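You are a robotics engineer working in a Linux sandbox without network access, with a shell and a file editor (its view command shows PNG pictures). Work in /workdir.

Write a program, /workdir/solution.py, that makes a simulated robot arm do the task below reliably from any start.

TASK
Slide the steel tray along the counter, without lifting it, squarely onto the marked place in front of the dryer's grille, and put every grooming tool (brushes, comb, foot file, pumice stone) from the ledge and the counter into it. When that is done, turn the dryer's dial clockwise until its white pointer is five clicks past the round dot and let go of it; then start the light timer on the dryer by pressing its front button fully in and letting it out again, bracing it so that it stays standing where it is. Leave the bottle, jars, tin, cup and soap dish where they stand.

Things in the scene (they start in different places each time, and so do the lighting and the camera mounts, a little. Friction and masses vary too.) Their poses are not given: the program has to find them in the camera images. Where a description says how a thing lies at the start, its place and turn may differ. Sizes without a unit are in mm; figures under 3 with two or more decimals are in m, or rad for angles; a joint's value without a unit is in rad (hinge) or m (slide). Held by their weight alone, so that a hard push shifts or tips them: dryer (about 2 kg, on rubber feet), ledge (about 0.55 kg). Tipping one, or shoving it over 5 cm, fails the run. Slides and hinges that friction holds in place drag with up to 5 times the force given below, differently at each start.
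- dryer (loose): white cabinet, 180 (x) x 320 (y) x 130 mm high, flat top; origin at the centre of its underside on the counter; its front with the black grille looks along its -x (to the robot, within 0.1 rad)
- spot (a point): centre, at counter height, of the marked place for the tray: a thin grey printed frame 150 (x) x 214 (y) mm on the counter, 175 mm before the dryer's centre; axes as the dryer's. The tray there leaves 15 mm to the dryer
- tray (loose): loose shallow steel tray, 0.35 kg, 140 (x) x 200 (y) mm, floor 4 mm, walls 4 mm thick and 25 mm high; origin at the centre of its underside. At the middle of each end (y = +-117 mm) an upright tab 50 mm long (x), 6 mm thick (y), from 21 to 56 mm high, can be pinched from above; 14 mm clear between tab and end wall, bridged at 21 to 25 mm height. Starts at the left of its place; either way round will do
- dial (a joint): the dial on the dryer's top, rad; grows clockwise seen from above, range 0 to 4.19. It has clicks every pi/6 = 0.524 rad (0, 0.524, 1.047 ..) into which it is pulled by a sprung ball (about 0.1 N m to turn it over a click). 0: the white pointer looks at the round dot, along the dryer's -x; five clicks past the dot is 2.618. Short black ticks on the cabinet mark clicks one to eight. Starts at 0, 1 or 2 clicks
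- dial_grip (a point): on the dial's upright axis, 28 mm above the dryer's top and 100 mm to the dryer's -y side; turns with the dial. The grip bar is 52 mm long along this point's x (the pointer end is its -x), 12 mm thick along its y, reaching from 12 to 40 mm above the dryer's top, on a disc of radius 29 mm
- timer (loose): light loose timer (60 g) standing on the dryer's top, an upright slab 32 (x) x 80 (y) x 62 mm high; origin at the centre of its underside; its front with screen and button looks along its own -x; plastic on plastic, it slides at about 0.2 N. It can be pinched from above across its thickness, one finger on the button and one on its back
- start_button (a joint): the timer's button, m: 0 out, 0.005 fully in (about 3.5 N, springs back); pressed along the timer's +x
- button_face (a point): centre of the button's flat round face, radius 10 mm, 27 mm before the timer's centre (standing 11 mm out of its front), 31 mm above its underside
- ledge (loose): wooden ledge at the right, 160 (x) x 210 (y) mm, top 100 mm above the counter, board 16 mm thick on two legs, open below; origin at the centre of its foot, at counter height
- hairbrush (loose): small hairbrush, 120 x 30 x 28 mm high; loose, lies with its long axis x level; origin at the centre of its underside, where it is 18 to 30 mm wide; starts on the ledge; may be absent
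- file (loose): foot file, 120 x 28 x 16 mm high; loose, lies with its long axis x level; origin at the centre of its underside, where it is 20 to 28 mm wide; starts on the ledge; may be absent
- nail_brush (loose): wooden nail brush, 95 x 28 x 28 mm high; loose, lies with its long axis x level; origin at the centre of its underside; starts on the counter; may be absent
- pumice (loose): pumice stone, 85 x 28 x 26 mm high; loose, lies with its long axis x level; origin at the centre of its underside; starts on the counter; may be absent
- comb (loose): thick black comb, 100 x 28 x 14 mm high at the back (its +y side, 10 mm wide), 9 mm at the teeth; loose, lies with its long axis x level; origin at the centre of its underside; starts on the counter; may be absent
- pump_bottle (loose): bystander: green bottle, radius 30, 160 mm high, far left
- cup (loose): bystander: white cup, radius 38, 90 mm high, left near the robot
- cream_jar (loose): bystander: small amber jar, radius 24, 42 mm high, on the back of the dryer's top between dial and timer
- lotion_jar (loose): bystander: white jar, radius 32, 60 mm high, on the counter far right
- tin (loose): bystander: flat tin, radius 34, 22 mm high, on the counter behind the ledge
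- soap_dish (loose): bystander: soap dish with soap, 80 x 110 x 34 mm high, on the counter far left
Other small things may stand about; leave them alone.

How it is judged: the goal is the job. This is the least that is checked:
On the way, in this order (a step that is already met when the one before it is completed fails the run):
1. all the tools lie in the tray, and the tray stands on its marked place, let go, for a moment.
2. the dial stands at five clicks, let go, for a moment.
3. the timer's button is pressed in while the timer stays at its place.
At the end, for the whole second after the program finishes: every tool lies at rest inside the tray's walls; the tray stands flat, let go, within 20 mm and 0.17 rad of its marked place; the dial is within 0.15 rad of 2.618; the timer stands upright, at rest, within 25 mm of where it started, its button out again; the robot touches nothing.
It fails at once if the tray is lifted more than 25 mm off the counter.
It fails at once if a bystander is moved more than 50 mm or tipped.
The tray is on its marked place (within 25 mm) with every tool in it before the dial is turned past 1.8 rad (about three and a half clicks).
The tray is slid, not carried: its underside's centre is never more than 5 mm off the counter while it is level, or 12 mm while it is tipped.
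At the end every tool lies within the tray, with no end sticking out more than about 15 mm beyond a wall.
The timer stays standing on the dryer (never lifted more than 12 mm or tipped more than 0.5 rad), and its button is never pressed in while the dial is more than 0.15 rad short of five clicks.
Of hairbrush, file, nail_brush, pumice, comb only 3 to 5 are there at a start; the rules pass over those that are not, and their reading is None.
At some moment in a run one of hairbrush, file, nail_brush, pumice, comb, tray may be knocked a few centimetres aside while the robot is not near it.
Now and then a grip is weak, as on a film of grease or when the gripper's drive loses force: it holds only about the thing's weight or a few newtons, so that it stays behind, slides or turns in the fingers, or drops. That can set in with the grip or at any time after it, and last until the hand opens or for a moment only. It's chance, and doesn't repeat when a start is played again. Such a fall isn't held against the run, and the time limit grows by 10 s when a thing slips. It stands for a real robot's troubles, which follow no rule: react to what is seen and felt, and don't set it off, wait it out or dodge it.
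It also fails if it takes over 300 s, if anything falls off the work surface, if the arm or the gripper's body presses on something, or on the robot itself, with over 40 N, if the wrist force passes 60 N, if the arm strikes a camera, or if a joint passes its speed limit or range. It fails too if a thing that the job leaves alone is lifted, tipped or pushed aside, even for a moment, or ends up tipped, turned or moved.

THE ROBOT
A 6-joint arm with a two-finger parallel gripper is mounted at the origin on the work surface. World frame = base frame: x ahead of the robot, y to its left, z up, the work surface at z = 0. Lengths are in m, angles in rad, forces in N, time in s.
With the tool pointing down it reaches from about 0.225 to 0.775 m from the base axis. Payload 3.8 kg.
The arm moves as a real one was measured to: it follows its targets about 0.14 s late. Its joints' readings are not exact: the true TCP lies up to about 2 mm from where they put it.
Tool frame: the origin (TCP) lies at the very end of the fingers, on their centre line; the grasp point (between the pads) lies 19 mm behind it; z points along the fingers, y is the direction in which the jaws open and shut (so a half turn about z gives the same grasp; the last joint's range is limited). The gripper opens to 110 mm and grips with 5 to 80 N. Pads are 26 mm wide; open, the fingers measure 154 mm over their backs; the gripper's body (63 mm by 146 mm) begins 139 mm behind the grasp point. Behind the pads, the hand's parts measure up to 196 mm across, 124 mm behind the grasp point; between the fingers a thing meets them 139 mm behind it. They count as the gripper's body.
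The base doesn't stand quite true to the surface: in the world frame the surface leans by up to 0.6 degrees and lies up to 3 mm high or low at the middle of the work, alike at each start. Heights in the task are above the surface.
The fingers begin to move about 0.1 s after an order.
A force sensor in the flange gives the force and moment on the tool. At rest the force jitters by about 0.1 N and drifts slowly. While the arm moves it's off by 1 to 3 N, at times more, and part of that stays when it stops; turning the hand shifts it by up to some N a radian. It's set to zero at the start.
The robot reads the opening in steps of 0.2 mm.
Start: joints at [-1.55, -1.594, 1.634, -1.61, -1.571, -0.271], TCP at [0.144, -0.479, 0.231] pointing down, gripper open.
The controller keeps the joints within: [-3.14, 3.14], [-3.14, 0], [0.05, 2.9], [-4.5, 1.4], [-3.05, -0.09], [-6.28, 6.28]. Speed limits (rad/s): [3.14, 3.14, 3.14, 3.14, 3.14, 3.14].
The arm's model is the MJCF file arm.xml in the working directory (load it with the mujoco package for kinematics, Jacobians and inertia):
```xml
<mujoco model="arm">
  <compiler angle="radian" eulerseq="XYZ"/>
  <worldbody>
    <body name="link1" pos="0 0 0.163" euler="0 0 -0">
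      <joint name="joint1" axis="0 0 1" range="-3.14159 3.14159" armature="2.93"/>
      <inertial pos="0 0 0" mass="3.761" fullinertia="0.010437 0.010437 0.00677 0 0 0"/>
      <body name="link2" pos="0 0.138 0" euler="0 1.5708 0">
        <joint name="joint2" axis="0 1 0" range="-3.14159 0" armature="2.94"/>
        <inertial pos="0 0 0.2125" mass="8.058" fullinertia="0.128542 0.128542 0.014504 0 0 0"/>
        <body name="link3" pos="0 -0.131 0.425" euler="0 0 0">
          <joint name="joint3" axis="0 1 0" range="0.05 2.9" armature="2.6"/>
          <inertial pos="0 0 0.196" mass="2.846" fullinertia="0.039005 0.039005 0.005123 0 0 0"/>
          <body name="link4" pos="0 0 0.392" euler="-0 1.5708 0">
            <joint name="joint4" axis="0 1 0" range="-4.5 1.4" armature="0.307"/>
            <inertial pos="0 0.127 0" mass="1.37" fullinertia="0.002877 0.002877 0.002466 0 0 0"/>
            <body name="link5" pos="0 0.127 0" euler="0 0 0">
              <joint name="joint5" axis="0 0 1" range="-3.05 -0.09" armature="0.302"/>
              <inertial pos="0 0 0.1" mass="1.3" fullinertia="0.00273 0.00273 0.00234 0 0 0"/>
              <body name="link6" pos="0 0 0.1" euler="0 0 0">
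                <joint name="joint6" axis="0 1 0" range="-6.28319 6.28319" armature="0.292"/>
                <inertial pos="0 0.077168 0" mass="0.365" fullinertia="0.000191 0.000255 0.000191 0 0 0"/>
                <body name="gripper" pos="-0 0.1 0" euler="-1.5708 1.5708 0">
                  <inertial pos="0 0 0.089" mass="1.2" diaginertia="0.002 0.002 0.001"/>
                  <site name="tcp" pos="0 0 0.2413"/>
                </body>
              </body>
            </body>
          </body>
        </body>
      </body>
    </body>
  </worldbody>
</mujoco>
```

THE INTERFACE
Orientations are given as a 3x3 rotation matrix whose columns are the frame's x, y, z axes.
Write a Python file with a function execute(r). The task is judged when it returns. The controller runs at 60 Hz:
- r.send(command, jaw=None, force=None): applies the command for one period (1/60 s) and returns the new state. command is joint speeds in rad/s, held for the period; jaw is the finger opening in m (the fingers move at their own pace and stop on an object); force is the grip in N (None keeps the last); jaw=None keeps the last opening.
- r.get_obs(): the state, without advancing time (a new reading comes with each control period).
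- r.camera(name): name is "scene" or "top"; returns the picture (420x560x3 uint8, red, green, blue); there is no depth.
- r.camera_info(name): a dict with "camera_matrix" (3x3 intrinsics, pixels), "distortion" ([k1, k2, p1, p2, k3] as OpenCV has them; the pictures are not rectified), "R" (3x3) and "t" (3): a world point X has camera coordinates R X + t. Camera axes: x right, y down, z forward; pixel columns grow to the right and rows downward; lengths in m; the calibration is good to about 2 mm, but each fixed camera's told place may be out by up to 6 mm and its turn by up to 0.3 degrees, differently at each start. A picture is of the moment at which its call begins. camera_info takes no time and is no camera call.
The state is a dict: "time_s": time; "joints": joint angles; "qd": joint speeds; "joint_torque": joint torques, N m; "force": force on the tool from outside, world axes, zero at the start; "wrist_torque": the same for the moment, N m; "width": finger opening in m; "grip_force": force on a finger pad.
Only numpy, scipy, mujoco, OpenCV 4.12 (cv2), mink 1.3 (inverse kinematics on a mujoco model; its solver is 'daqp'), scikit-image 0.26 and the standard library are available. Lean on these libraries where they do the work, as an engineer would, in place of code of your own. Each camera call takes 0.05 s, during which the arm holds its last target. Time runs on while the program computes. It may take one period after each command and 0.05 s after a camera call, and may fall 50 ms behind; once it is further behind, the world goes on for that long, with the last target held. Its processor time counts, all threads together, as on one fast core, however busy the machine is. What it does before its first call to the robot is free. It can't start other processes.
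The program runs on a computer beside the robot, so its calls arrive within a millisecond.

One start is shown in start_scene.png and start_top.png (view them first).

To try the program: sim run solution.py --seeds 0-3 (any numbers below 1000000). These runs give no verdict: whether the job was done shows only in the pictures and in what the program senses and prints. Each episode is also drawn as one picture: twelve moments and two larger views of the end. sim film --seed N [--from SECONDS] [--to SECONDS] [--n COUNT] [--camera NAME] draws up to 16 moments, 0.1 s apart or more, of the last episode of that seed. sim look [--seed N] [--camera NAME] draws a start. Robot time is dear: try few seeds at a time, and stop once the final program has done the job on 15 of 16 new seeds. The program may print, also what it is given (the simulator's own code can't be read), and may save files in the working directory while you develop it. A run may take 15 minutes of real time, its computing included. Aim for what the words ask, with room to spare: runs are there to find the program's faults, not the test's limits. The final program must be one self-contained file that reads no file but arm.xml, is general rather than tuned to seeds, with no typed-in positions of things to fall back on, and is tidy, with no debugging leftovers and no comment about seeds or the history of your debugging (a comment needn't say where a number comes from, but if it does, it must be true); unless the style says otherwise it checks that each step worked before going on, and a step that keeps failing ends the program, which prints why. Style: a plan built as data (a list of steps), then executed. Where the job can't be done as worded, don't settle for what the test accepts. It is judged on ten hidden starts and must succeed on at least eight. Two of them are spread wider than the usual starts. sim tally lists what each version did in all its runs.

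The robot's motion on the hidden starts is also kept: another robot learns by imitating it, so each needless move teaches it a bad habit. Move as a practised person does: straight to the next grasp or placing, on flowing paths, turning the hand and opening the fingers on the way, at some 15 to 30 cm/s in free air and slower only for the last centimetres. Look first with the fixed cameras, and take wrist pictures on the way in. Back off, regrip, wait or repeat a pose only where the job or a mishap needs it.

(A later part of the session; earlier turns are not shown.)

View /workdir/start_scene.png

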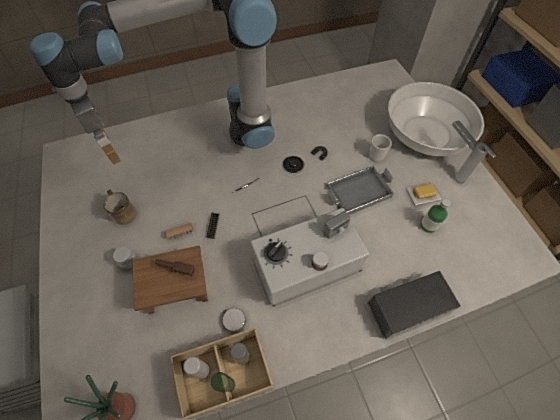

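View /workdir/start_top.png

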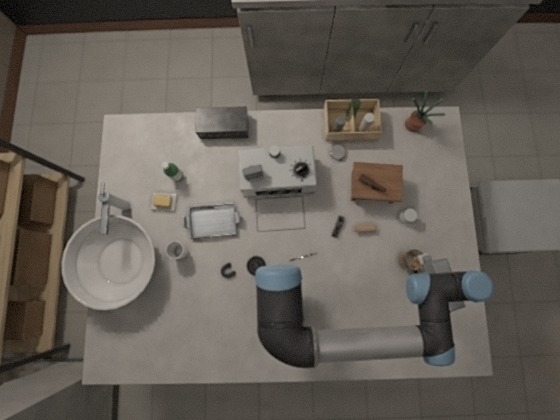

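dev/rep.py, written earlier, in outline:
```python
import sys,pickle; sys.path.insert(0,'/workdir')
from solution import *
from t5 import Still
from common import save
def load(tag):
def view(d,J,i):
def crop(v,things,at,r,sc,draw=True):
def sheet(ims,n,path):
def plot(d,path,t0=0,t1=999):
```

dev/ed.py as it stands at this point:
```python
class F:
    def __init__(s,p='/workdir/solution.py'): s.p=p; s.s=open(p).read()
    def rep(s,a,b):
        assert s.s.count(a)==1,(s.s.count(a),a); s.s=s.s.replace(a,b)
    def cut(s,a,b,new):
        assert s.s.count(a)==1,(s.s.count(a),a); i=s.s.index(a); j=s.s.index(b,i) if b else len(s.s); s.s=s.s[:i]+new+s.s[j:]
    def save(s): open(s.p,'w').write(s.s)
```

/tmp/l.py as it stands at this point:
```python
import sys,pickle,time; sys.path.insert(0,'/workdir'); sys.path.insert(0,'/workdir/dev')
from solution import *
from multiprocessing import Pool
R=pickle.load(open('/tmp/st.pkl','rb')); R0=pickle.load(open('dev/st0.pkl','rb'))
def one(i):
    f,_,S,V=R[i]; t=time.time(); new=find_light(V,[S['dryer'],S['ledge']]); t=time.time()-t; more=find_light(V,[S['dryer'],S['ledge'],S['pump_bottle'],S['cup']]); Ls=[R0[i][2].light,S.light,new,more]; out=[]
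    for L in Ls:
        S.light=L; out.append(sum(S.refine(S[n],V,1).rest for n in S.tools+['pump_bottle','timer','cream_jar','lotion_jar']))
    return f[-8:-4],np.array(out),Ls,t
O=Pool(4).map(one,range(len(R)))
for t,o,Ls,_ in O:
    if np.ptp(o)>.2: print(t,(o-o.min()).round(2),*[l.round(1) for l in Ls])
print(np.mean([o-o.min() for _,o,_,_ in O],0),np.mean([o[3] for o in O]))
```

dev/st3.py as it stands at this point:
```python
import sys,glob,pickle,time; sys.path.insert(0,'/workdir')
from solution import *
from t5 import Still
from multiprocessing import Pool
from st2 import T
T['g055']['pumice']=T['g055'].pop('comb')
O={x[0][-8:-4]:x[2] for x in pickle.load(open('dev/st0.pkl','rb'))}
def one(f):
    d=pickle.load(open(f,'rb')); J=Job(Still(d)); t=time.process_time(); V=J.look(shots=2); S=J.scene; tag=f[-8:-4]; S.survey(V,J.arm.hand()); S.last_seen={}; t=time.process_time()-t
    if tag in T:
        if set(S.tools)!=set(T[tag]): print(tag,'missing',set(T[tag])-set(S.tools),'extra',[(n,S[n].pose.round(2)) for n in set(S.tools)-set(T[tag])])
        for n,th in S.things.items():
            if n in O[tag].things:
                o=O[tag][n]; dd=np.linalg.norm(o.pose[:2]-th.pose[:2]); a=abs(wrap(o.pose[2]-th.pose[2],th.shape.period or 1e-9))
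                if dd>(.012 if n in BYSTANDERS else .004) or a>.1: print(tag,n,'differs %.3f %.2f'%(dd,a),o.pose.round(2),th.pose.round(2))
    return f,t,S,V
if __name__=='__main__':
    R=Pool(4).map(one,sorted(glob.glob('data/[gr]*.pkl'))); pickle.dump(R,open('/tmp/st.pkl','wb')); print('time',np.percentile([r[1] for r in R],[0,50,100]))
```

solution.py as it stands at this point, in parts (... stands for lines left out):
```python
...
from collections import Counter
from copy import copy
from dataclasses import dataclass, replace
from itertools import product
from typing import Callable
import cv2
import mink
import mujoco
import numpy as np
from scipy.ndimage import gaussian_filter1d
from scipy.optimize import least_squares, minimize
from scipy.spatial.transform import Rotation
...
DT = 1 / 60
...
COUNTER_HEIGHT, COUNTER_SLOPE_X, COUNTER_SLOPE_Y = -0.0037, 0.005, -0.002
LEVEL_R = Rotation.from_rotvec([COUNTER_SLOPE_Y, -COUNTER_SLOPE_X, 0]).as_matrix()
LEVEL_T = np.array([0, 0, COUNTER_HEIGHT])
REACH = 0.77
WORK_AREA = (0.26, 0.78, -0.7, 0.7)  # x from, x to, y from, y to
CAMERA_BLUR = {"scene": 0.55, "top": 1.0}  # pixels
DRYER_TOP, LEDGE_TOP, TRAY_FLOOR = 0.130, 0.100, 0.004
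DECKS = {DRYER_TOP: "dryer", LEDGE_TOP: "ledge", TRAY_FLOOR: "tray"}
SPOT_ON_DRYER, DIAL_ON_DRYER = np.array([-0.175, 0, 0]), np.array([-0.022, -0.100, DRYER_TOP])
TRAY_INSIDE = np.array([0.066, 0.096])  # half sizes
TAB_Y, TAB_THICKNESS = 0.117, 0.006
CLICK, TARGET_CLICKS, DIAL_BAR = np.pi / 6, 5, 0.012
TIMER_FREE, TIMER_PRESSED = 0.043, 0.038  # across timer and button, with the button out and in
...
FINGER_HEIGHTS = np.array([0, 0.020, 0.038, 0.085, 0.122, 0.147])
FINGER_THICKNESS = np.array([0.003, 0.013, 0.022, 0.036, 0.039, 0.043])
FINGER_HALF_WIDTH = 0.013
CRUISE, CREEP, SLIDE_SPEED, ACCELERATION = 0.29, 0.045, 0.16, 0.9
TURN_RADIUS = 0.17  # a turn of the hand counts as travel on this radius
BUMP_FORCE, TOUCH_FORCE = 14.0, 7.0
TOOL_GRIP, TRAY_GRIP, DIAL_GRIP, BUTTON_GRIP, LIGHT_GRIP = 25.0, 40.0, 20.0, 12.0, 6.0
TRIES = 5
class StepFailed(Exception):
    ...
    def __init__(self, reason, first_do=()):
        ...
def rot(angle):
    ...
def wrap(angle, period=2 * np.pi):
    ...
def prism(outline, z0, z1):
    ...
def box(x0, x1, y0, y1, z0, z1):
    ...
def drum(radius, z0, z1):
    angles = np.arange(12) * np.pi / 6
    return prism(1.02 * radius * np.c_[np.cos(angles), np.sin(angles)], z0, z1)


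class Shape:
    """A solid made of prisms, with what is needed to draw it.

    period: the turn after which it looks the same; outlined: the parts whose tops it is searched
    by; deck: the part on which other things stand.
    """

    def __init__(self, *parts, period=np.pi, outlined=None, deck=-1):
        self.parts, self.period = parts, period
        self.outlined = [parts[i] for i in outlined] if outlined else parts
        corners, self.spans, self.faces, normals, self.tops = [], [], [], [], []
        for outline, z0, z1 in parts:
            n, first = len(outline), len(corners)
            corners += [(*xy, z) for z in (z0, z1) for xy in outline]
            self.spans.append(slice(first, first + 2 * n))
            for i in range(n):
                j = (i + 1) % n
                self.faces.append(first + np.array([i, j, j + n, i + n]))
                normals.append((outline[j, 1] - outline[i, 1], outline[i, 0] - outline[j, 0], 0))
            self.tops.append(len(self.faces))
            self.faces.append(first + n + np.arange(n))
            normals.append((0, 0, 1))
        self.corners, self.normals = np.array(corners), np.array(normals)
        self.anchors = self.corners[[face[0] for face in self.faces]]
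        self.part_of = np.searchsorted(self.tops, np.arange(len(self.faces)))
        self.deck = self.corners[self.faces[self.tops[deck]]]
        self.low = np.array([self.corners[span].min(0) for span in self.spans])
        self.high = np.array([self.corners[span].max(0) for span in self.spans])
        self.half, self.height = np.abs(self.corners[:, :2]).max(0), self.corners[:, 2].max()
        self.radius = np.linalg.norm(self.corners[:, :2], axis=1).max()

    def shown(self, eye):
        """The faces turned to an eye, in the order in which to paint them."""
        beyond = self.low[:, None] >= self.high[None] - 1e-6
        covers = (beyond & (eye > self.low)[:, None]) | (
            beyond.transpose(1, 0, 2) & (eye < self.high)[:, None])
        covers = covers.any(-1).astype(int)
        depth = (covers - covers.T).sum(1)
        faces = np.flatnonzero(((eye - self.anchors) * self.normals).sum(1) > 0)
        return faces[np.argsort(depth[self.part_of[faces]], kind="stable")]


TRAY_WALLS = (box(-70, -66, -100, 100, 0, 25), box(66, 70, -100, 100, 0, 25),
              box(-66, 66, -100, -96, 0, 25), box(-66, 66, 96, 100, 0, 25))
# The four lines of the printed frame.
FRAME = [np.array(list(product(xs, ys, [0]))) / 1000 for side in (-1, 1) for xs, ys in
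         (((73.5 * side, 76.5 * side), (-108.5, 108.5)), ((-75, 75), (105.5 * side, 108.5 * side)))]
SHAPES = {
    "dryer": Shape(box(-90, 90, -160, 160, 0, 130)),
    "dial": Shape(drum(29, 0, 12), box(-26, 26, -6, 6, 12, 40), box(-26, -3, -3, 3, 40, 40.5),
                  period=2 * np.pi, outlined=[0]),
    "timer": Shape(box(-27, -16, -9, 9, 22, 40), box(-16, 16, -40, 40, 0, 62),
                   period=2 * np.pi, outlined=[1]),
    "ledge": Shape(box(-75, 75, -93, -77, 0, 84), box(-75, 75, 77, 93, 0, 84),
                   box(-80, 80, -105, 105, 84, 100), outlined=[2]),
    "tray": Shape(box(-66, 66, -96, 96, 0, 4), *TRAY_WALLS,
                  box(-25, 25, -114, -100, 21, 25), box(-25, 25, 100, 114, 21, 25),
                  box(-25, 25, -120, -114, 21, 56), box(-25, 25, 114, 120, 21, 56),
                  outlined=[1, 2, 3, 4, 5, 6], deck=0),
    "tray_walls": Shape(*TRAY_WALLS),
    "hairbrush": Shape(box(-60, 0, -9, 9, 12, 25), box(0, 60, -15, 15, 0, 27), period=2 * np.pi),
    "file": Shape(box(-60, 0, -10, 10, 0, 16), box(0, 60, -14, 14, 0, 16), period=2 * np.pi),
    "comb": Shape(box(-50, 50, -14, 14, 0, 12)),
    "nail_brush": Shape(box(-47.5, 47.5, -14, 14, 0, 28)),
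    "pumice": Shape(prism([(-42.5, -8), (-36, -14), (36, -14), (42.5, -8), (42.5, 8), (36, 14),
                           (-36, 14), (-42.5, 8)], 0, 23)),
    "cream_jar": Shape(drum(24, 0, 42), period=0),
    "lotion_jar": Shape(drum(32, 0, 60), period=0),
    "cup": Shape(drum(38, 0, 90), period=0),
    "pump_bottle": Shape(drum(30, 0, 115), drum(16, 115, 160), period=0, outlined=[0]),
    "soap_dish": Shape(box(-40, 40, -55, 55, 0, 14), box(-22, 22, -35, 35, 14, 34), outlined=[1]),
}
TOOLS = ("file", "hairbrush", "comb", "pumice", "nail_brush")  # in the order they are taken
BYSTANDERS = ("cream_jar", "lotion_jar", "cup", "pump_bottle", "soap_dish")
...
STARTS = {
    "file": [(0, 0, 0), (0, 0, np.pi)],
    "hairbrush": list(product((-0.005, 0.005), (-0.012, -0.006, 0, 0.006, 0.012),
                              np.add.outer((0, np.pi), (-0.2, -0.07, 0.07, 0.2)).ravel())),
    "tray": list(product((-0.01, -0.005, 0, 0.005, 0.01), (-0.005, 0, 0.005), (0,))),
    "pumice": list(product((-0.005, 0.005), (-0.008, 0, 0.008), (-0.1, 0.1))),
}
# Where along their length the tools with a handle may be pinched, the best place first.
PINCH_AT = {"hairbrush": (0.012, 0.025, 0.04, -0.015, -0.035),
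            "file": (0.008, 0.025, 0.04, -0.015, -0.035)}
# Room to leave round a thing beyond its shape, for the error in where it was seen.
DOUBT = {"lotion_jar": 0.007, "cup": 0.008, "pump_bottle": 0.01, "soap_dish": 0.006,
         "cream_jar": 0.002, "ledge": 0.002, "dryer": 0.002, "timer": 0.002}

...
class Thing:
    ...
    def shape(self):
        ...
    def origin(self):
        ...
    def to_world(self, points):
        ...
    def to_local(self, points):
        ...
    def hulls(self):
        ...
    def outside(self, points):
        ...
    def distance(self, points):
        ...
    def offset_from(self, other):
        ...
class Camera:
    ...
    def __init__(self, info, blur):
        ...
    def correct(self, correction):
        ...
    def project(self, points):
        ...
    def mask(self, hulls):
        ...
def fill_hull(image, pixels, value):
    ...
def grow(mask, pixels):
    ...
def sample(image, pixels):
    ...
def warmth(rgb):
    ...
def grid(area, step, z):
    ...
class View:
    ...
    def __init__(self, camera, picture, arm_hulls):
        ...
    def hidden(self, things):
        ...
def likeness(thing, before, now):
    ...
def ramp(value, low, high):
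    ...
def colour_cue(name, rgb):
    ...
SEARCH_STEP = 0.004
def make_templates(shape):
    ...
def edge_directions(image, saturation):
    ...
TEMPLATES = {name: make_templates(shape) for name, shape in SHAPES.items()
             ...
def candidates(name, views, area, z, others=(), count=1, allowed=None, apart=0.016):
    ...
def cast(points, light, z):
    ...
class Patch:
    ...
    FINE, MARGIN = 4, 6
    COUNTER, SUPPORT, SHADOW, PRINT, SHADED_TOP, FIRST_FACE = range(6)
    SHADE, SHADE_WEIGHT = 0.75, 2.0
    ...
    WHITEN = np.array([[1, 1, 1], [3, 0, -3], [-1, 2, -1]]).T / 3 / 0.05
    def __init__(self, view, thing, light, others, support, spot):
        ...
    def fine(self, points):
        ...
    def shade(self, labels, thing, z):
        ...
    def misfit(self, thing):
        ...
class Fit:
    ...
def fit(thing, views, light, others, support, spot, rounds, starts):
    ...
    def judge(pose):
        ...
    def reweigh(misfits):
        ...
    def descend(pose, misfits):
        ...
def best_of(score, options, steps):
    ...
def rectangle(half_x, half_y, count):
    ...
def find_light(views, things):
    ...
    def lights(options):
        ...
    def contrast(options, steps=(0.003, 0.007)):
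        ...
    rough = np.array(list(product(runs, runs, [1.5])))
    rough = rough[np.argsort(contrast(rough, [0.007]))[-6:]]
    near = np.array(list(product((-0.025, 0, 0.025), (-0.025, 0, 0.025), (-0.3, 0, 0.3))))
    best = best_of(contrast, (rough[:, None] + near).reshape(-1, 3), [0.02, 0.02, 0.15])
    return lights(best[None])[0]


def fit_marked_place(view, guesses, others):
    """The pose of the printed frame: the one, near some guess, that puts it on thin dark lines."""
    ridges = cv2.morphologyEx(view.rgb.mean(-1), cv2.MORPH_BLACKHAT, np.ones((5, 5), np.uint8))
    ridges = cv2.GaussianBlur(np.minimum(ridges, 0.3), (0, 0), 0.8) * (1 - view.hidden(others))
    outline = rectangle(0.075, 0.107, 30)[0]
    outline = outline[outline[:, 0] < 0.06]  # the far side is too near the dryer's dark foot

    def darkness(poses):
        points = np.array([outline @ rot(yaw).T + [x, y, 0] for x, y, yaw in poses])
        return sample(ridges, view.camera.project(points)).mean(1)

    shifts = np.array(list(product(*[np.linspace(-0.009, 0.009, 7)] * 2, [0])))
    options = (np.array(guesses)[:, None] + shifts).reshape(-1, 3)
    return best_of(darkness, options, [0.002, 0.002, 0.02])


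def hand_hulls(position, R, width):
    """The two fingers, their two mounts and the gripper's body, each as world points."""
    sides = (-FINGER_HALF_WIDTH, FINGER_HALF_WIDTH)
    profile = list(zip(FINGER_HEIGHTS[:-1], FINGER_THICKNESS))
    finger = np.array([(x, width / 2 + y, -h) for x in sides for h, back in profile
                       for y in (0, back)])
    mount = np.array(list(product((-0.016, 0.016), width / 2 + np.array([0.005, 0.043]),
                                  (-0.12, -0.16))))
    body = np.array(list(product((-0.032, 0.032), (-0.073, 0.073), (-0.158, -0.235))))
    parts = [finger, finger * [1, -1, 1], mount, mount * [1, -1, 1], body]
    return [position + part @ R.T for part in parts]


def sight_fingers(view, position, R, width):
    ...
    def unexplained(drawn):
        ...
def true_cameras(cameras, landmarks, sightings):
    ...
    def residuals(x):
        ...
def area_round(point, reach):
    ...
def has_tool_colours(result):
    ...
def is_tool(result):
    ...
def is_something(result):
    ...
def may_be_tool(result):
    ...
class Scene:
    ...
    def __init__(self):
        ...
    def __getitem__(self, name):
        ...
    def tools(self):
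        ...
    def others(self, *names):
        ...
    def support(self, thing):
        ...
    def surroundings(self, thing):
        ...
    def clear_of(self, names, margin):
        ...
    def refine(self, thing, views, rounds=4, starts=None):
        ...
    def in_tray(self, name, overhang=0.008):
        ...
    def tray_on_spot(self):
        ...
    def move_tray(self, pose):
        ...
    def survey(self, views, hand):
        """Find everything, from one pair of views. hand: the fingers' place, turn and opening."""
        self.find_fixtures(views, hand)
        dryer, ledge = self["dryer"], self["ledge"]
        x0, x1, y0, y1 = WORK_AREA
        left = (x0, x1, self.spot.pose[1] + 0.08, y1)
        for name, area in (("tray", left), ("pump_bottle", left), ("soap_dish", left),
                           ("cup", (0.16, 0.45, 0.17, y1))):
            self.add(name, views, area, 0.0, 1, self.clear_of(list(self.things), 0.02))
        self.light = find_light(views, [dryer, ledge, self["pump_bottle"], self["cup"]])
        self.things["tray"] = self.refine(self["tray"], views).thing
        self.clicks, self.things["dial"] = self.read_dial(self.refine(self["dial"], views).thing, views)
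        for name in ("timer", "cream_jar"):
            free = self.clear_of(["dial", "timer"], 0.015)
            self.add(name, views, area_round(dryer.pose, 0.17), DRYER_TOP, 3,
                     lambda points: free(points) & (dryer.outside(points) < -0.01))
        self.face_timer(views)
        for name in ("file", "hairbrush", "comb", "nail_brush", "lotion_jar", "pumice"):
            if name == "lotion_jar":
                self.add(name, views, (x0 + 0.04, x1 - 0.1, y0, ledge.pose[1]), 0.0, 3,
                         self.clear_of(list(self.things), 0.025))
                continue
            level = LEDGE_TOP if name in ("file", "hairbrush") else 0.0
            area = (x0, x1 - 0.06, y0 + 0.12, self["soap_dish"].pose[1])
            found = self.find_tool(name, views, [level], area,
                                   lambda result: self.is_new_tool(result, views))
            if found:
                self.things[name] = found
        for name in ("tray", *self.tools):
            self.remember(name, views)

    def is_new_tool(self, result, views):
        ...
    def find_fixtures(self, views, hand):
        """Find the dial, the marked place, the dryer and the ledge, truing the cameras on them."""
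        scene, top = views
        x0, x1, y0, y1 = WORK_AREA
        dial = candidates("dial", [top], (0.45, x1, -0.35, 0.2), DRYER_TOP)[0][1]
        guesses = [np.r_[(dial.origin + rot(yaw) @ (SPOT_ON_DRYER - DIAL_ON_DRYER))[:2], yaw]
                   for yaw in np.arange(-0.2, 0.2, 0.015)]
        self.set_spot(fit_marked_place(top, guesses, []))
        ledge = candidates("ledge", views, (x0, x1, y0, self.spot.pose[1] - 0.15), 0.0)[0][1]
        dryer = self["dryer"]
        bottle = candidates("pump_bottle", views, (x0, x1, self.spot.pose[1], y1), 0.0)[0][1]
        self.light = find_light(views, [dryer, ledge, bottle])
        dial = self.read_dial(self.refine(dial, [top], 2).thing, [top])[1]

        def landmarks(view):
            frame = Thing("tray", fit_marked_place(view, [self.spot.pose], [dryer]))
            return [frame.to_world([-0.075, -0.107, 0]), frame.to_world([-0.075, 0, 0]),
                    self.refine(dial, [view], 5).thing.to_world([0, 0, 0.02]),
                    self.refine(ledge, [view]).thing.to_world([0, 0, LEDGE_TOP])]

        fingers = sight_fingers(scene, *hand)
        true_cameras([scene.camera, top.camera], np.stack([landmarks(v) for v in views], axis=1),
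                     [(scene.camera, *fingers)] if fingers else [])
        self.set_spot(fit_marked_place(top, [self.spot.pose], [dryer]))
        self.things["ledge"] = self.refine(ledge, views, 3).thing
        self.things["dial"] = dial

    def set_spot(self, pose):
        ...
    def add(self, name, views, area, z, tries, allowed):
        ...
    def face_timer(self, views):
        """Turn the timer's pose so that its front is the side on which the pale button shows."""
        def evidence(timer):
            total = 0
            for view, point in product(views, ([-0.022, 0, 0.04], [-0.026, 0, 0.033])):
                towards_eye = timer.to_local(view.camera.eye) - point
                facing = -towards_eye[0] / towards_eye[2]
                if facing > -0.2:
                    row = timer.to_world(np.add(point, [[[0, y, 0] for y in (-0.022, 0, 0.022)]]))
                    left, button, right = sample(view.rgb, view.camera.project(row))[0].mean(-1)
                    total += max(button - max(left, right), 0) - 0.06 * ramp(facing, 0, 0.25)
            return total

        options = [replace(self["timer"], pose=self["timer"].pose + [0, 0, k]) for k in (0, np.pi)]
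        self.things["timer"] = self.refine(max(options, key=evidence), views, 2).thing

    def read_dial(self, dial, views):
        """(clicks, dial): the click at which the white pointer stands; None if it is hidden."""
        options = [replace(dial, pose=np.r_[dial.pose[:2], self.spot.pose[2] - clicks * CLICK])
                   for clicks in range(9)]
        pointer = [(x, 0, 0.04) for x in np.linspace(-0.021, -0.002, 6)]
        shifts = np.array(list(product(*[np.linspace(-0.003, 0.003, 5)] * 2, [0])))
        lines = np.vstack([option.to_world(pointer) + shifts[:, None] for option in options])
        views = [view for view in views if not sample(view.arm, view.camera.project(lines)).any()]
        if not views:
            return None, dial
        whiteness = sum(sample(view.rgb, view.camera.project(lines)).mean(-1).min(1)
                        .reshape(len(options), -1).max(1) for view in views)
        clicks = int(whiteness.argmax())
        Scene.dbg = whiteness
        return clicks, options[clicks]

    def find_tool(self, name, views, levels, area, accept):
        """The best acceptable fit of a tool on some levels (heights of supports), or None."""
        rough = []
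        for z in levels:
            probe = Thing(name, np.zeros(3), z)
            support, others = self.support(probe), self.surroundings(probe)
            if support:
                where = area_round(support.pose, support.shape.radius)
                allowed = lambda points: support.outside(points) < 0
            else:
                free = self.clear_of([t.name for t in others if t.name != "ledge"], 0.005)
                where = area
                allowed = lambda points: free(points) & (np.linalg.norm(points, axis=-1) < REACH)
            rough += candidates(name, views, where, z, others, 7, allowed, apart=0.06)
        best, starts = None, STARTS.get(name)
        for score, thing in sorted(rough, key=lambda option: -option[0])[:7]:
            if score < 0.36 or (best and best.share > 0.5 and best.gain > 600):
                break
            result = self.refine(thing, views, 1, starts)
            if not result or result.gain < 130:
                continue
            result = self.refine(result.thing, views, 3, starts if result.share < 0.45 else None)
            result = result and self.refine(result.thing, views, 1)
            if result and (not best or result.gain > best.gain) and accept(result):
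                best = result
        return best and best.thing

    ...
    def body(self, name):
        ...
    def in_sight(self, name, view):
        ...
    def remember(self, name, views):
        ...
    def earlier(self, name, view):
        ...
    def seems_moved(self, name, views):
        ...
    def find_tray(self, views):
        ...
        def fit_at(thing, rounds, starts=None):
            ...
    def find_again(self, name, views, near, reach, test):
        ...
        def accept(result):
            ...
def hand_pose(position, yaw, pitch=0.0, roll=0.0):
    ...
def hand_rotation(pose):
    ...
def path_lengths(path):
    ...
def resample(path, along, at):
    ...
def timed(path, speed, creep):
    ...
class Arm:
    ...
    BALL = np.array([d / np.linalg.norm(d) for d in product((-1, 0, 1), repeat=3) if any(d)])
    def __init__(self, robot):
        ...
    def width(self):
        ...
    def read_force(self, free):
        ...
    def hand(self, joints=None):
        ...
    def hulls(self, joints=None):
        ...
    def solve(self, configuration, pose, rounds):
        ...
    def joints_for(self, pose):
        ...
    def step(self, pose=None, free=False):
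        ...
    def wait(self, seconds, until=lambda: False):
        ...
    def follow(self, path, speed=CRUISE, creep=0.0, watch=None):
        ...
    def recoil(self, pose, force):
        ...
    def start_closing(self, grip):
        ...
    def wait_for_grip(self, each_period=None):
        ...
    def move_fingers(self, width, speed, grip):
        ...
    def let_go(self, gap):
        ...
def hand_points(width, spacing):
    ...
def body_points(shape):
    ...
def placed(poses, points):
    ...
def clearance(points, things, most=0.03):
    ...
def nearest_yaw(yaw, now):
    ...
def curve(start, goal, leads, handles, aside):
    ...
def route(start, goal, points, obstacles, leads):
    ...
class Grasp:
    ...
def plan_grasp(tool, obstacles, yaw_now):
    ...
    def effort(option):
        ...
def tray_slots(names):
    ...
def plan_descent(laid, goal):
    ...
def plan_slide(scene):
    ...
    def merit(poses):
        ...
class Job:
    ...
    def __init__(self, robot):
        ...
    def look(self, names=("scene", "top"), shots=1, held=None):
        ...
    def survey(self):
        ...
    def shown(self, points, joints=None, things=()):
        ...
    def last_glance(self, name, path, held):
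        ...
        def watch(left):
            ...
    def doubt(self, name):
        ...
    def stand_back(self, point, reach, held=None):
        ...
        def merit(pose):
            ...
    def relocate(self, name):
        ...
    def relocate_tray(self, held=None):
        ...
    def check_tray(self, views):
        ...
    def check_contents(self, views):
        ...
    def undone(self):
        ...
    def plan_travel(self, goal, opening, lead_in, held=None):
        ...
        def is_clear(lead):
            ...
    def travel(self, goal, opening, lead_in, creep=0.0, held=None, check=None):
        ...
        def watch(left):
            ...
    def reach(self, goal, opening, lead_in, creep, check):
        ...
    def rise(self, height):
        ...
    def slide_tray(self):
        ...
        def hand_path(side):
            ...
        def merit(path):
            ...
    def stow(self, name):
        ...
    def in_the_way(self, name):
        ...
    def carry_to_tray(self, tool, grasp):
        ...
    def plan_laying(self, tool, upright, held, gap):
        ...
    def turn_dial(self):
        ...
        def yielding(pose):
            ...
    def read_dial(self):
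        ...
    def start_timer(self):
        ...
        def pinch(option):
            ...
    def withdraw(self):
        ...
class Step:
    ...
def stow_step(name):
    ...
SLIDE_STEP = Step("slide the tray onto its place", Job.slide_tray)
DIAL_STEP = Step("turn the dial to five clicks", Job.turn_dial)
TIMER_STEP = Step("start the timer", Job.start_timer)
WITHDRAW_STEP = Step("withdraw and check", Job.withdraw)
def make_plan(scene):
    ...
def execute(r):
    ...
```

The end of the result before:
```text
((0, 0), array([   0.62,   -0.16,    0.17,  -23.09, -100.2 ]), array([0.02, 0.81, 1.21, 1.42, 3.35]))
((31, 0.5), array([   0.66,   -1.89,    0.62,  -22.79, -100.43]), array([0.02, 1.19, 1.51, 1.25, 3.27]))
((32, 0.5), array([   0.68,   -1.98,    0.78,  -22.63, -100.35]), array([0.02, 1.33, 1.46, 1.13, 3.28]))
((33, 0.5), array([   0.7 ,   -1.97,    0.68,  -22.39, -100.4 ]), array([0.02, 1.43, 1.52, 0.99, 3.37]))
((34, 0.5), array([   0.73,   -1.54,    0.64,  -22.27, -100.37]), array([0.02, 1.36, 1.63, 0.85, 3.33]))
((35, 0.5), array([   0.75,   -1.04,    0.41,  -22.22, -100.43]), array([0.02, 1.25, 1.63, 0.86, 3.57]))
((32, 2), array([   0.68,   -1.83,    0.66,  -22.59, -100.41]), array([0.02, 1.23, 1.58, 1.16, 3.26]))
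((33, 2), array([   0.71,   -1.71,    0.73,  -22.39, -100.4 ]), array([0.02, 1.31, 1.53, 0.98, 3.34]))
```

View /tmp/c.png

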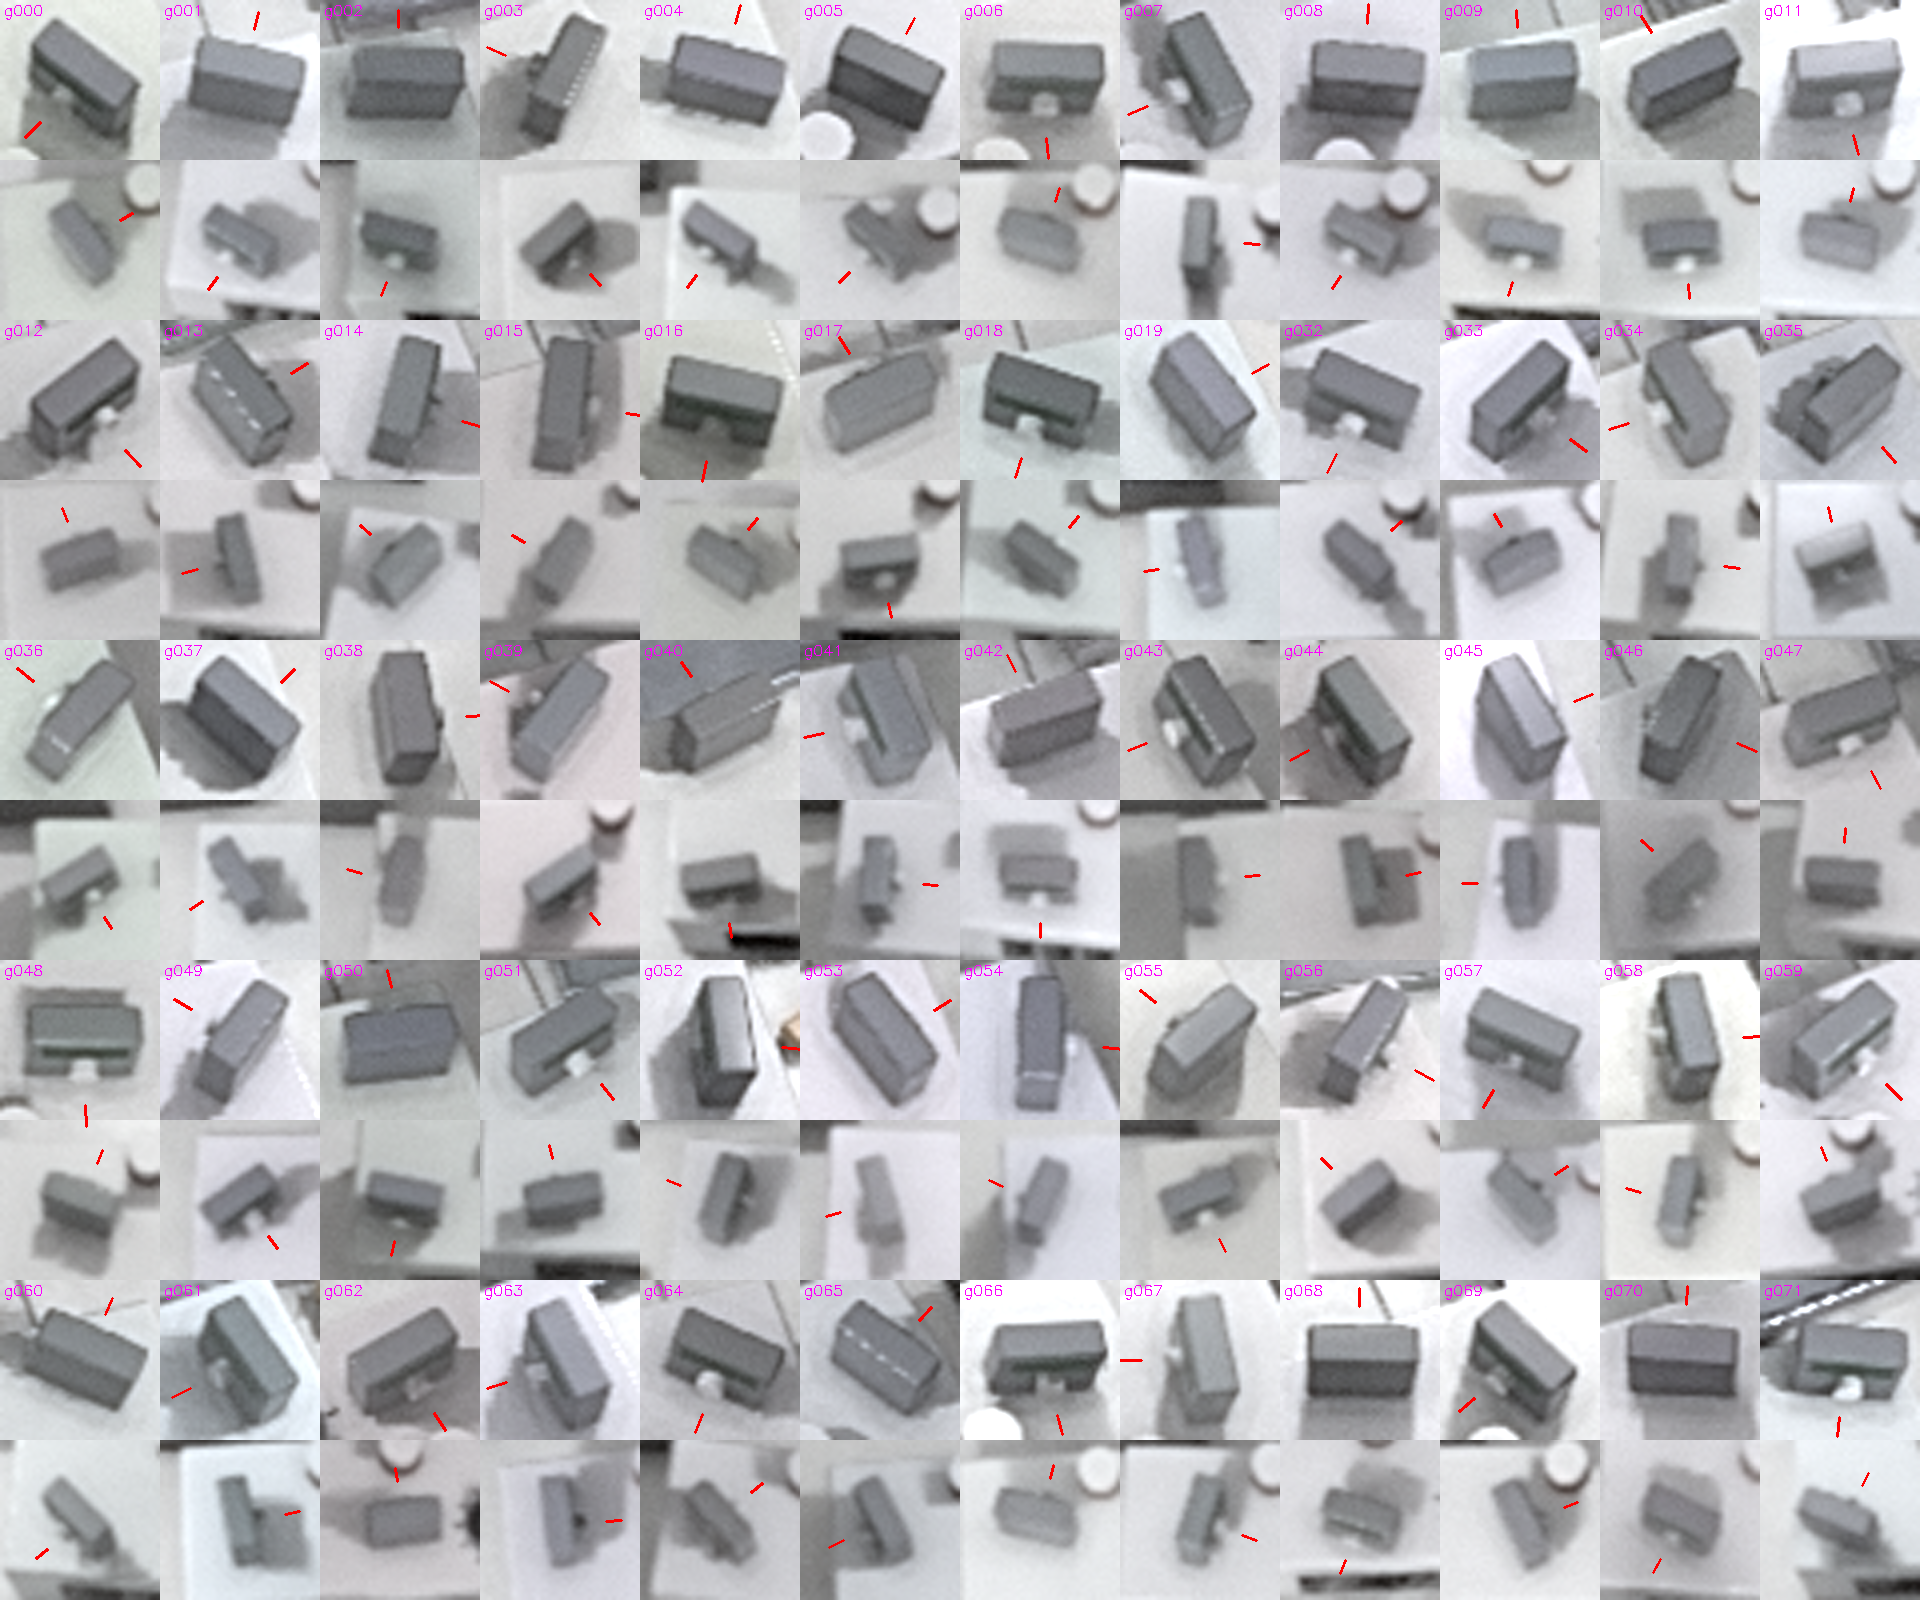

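```bash
cd /workdir && export OPENBLAS_NUM_THREADS=1 OMP_NUM_THREADS=1; cat > /tmp/dl.py <<'E'
import sys,pickle,time; sys.path.insert(0,'/workdir'); sys.path.insert(0,'/workdir/dev')
from rep import *
from multiprocessing import Pool
R=[x for x in pickle.load(open('/tmp/st.pkl','rb')) if x[0][-8]=='g']; ims=[]
def one(a):
    rad,h=a
    SHAPES['dial']=Shape(*([drum(rad,0,h)] if rad else []),drum(29,h,12),box(-26,26,-6,6,12,40),box(-26,0,-3,3,40,40.5),period=2*np.pi); o=[]
    for f,_,S,V in R:
        t=S.read_dial(S['dial'],V)[1]; r=S.refine(t,V,3); p=[S.refine(t,[v],3).thing.pose[:2] for v in V]; o.append([r.share,*(p[0]-p[1])*1000,*(S['dryer'].to_local(r.thing.origin)[:2]*1000)])
    return a,np.mean(o,0).round(2),np.std(o,0).round(2),[(R[i][0][-8:-4],np.round(x[3:],0)) for i,x in enumerate(o) if abs(x[4]+100)>3]
for o in Pool(4).map(one,[(35,.5),(36,.5),(37,.5),(35,2)]): print(o)
def ev(t,V,dark,side,xs,dys,pen):
    tot=0
    for v in V:
        pts=np.array([[(x,dy+y,z) for y in(-side,0,side)] for x,z in xs for dy in dys])
        eye=t.to_local(v.camera.eye)-[-.022,0,.035]; facing=-eye[0]/eye[2]
        if facing<-.25: continue
        l,b,r=np.log(sample(v.rgb,v.camera.project(t.to_world(pts))).mean(-1)).T
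        e=np.maximum(b-np.maximum(l,r),dark*(np.minimum(l,r)-b)).clip(0)
        tot+=np.sort(e)[-len(dys):].mean()-pen*ramp(facing,0,.25)
    return tot
res=[]
for dark,side,xs,dys,pen in product((0,.5,1),(.016,.02),(((-.019,.04),(-.022,.04),(-.026,.04),(-.027,.033),(-.027,.026)),((-.022,.04),(-.026,.035))),((0,),(-.004,0,.004)),(0.05,.1,.15)):
    m=[]
    for f,_,S,V in R:
        t=S['timer']; u=replace(t,pose=t.pose+[0,0,np.pi]); s=-1 if f[-8:-4] in('g035','g046','g052','g058') else 1
        m.append(s*(ev(t,V,dark,side,xs,dys,pen)-ev(u,V,dark,side,xs,dys,pen)))
    i=np.argsort(m)[:4]; res.append((np.mean(np.sort(m)[:4])/np.median(m),dark,side,len(xs),len(dys),pen,[(R[k][0][-8:-4],round(float(m[k]),2)) for k in i]))
for r in sorted(res)[::-1][:10]: print(r)
E
python /tmp/dl.py
```

```text
((35, 0.5), array([   0.76,   -0.82,    0.17,  -21.91, -100.02]), array([0.02, 1.09, 1.32, 0.87, 2.98]), [('g014', array([-21., -95.])), ('g019', array([-22., -95.])), ('g039', array([-21., -96.])), ('g040', array([ -24., -106.])), ('g053', array([ -23., -103.])), ('g057', array([-20., -96.])), ('g064', array([-21., -94.])), ('g066', array([ -25., -116.])), ('g067', array([-20., -96.])), ('g069', array([ -22., -103.]))])
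((36, 0.5), array([   0.78,   -0.47,    0.13,  -21.95, -100.02]), array([0.02, 1.05, 1.33, 0.89, 3.04]), [('g014', array([-21., -94.])), ('g019', array([-21., -95.])), ('g039', array([-21., -97.])), ('g040', array([ -23., -107.])), ('g057', array([-20., -96.])), ('g064', array([-21., -94.])), ('g066', array([ -25., -116.])), ('g067', array([-21., -96.])), ('g069', array([ -22., -104.]))])
((37, 0.5), array([   0.78,   -0.24,    0.11,  -21.97, -100.02]), array([0.02, 1.01, 1.36, 0.94, 3.06]), [('g014', array([-21., -94.])), ('g019', array([-21., -95.])), ('g039', array([-21., -96.])), ('g040', array([ -24., -107.])), ('g057', array([-20., -97.])), ('g064', array([-21., -93.])), ('g066', array([ -24., -116.])), ('g067', array([-20., -96.])), ('g069', array([ -22., -104.]))])
((35, 2), array([   0.77,   -0.37,    0.13,  -21.85, -100.03]), array([0.02, 1.03, 1.32, 0.89, 3.  ]), [('g014', array([-21., -94.])), ('g019', array([-21., -95.])), ('g039', array([-21., -96.])), ('g040', array([ -24., -106.])), ('g057', array([-20., -97.])), ('g064', array([-21., -94.])), ('g066', array([ -25., -116.])), ('g067', array([-20., -96.])), ('g069', array([ -22., -104.]))])
(np.float64(0.22542743197557713), 0.5, 0.016, 5, 3, 0.15, [('g052', -0.05), ('g035', 0.12), ('g053', 0.12), ('g065', 0.15)])
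(np.float64(0.20655064604555684), 0.5, 0.016, 5, 3, 0.1, [('g052', 0.04), ('g053', 0.07), ('g019', 0.09), ('g065', 0.1)])
(np.float64(0.17712212301046373), 1, 0.016, 5, 3, 0.15, [('g052', -0.03), ('g019', 0.08), ('g035', 0.11), ('g053', 0.12)])
(np.float64(0.17194497819120713), 1, 0.016, 5, 3, 0.1, [('g019', 0.02), ('g052', 0.06), ('g053', 0.07), ('g035', 0.11)])
(np.float64(0.17091701109885798), 0, 0.016, 5, 3, 0.1, [('g052', 0.04), ('g065', 0.05), ('g053', 0.07), ('g060', 0.09)])
(np.float64(0.1603945272508953), 0, 0.02, 5, 3, 0.1, [('g058', 0.05), ('g065', 0.05), ('g046', 0.06), ('g052', 0.07)])
(np.float64(0.1577913556139316), 0, 0.016, 5, 3, 0.15, [('g052', -0.05), ('g046', 0.08), ('g065', 0.09), ('g063', 0.11)])
(np.float64(0.12315162335960955), 1, 0.016, 5, 1, 0.1, [('g052', -0.01), ('g019', 0.01), ('g046', 0.09), ('g014', 0.1)])
(np.float64(0.12237000869823883), 0.5, 0.016, 2, 3, 0.05, [('g052', 0.03), ('g053', 0.04), ('g056', 0.05), ('g019', 0.05)])
(np.float64(0.12155789589661696), 1, 0.016, 2, 3, 0.05, [('g053', 0.04), ('g056', 0.04), ('g019', 0.04), ('g037', 0.05)])
```

```bash
cd /workdir && export OPENBLAS_NUM_THREADS=1 OMP_NUM_THREADS=1; cd dev; cat > e15.py <<'E'
from ed import F
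f=F()
R=f.rep
R("        Scene.dbg = whiteness\n","")
R('''    "dial": Shape(drum(29, 0, 12), box(-26, 26, -6, 6, 12, 40), box(-26, -3, -3, 3, 40, 40.5),
                  period=2 * np.pi, outlined=[0]),''','''    "dial": Shape(drum(36, 0, 0.5), drum(29, 0.5, 12), box(-26, 26, -6, 6, 12, 40),
                  box(-26, 0, -3, 3, 40, 40.5), period=2 * np.pi, outlined=[1]),''')
f.cut('''def fit_marked_place''','''    ridges = cv2.morph''','''def fit_marked_place(view, dial, yaws, others):
    """The pose of the printed frame: the one, in keeping with the dial's place, that puts it on
    thin dark lines."""
''')
f.cut('''    def darkness(poses):''','''def hand_hulls''','''    def by_dial(yaw):
        return np.r_[(dial.origin + rot(yaw) @ (SPOT_ON_DRYER - DIAL_ON_DRYER))[:2], yaw]

    def merit(poses):
        points = np.array([outline @ rot(yaw).T + [x, y, 0] for x, y, yaw in poses])
        discord = ((poses - [by_dial(yaw) for yaw in poses[:, 2]]) ** 2).sum(1)
        return sample(ridges, view.camera.project(points)).mean(1) - 300 * discord

    shifts = list(product(*[np.linspace(-0.006, 0.006, 5)] * 2, [0]))
    return best_of(merit, np.vstack([by_dial(yaw) + shifts for yaw in yaws]), [0.002, 0.002, 0.02])


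''')
f.cut('''        guesses = [np.r_[(dial.origin''','''        ledge = candidates''','''        yaws = np.arange(-0.24, 0.241, 0.015)
        self.set_spot(fit_marked_place(top, dial, yaws, []))
''')
R('''            frame = Thing("tray", fit_marked_place(view, [self.spot.pose], [dryer]))
            return [frame.to_world([-0.075, -0.107, 0]), frame.to_world([-0.075, 0, 0]),
                    self.refine(dial, [view], 5).thing.to_world([0, 0, 0.02]),
''','''            seen = self.refine(dial, [view], 5).thing
            frame = Thing("tray", fit_marked_place(view, seen, yaws, [dryer]))
            return [frame.to_world([-0.075, -0.107, 0]), frame.to_world([-0.075, 0, 0]),
                    seen.to_world([0, 0, 0.01]),
''')
R('''        dial = self.read_dial(self.refine(dial, [top], 2).thing, [top])[1]
''','''        dial = self.read_dial(self.refine(dial, [top], 2).thing, [top])[1]
        yaws = dryer.pose[2] + np.arange(-0.045, 0.046, 0.015)
''')
R('''        self.set_spot(fit_marked_place(top, [self.spot.pose], [dryer]))
''','''        self.things["dial"] = self.read_dial(self.refine(dial, views).thing, views)[1]
        self.set_spot(fit_marked_place(top, self["dial"], yaws, [dryer]))
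''')
R('''        self.things["dial"] = dial
''','')
R('''        self.clicks, self.things["dial"] = self.read_dial(self.refine(self["dial"], views).thing, views)
''','''        dial = self.refine(self["dial"], views, 2).thing
        self.clicks, self.things["dial"] = self.read_dial(dial, views)
''')
f.cut('''        """Turn the timer's pose so that''','''        options = [replace(self["timer"]''','''        """Turn the timer's pose so that its front is the side on which the button shows."""
        profile = [(-0.019, 0.04), (-0.022, 0.04), (-0.026, 0.04), (-0.027, 0.033), (-0.027, 0.026)]
        rows = np.array([[(x, y + side, z) for side in (-0.016, 0, 0.016)]
                         for x, z in profile for y in (-0.004, 0, 0.004)])

        def evidence(timer):
            total = 0
            for view in views:
                towards_eye = timer.to_local(view.camera.eye) - rows.mean((0, 1))
                facing = -towards_eye[0] / towards_eye[2]
                if facing > -0.25:
                    light = sample(view.rgb, view.camera.project(timer.to_world(rows))).mean(-1)
                    left, button, right = np.log(light + 0.01).T
                    bump = np.maximum(button - np.maximum(left, right),
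                                      (np.minimum(left, right) - button) / 2).clip(0)
                    total += np.sort(bump)[-3:].mean() - 0.11 * ramp(facing, 0, 0.25)
            return total

''')
R('''result and self.refine(result.thing, views, 1)''','''result and self.refine(result.thing, views, 2, LENGTHWISE)''')
R('''# Where along their length''','''LENGTHWISE = [(0, 0, 0), (-0.008, 0, 0), (0.008, 0, 0)]
# Where along their length''')
f.save()
E
python e15.py; cd ..; python dev/st3.py; python - <<'E'
import sys,pickle; sys.path.insert(0,'/workdir')
from solution import *
R=pickle.load(open('/tmp/st.pkl','rb')); O=pickle.load(open('dev/st0.pkl','rb'))
D=np.array([x[2]['dryer'].to_local(x[2]['dial'].origin)[:2] for x in R])*1000; print(D.mean(0),D.std(0),np.abs(D-D.mean(0)).max(0))
print(np.sort([x[2].spot.pose[2] for x in R]).round(2)[[0,1,2,-3,-2,-1]])
E
```

```text
g048 cup differs 0.344 0.00 [0.29 0.1  0.  ] [0.31 0.44 0.  ]
g050 dial differs 0.005 0.01 [ 0.64 -0.15 -0.59] [ 0.63 -0.15 -0.59]
g050 tray differs 0.006 0.01 [0.42 0.2  0.06] [0.42 0.19 0.06]
g051 cup differs 0.339 0.00 [0.29 0.1  0.  ] [0.31 0.44 0.  ]
g017 missing {'pumice'} extra []
g019 dryer differs 0.004 0.02 [ 0.69  0.07 -0.02] [ 0.69  0.07 -0.  ]
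g033 cup differs 0.316 0.00 [0.29 0.1  0.  ] [0.28 0.42 0.  ]
g035 dial differs 0.004 0.00 [ 0.64 -0.03 -1.02] [ 0.63 -0.03 -1.02]
g064 dryer differs 0.007 0.03 [ 0.68  0.03 -0.13] [ 0.68  0.04 -0.1 ]
g064 dial differs 0.005 0.03 [ 0.65 -0.07 -0.65] [ 0.65 -0.06 -0.63]
g066 dryer differs 0.019 0.08 [0.64 0.13 0.12] [0.64 0.11 0.03]
8228 cup differs 0.322 0.00 [0.22 0.12 0.  ] [0.28 0.44 0.  ]
g012 dial differs 0.004 0.52 [ 0.64 -0.17  0.02] [ 0.64 -0.18 -0.5 ]
g014 dryer differs 0.006 0.00 [ 0.63  0.06 -0.08] [ 0.63  0.07 -0.08]
g014 dial differs 0.004 0.00 [ 0.6  -0.03 -1.12] [ 0.6  -0.03 -1.13]
g014 comb differs 0.005 0.06 [ 0.4  -0.3   2.83] [ 0.4  -0.3   2.89]
g046 timer differs 0.000 3.14 [0.6  0.07 3.92] [0.6  0.07 0.78]
g057 hairbrush differs 0.006 0.02 [ 0.44 -0.33  5.82] [ 0.44 -0.33  5.8 ]
g058 timer differs 0.002 3.10 [0.65 0.12 4.43] [0.65 0.12 1.33]
3473 timer differs 0.001 3.14 [0.66 0.12 3.99] [0.66 0.12 0.86]
g038 lotion_jar differs 0.041 0.00 [ 0.36 -0.53  0.  ] [ 0.32 -0.55  0.  ]
g039 tray differs 0.005 0.02 [0.42 0.23 0.16] [0.42 0.23 0.14]
g040 dryer differs 0.007 0.03 [ 0.67  0.05 -0.02] [ 0.67  0.05 -0.05]
g052 dial differs 0.004 0.52 [ 0.61 -0.02 -1.13] [ 0.61 -0.01 -0.62]
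g052 timer differs 0.001 3.14 [0.66 0.19 4.32] [0.66 0.19 1.17]
6010 pump_bottle differs 0.017 0.00 [0.6  0.44 0.  ] [0.58 0.45 0.  ]
6659 pump_bottle differs 0.023 0.00 [0.59 0.43 0.  ] [0.58 0.44 0.  ]
6659 hairbrush differs 0.014 0.09 [ 0.49 -0.22  6.18] [ 0.48 -0.22  6.09]
time [2.84389666 3.4133132  5.00593031]
[-21.89131223 -99.96736607] [0.4569399  0.50186951] [1.3430339  1.49958694]
[-0.11 -0.1  -0.1   0.09  0.09  0.09]
```

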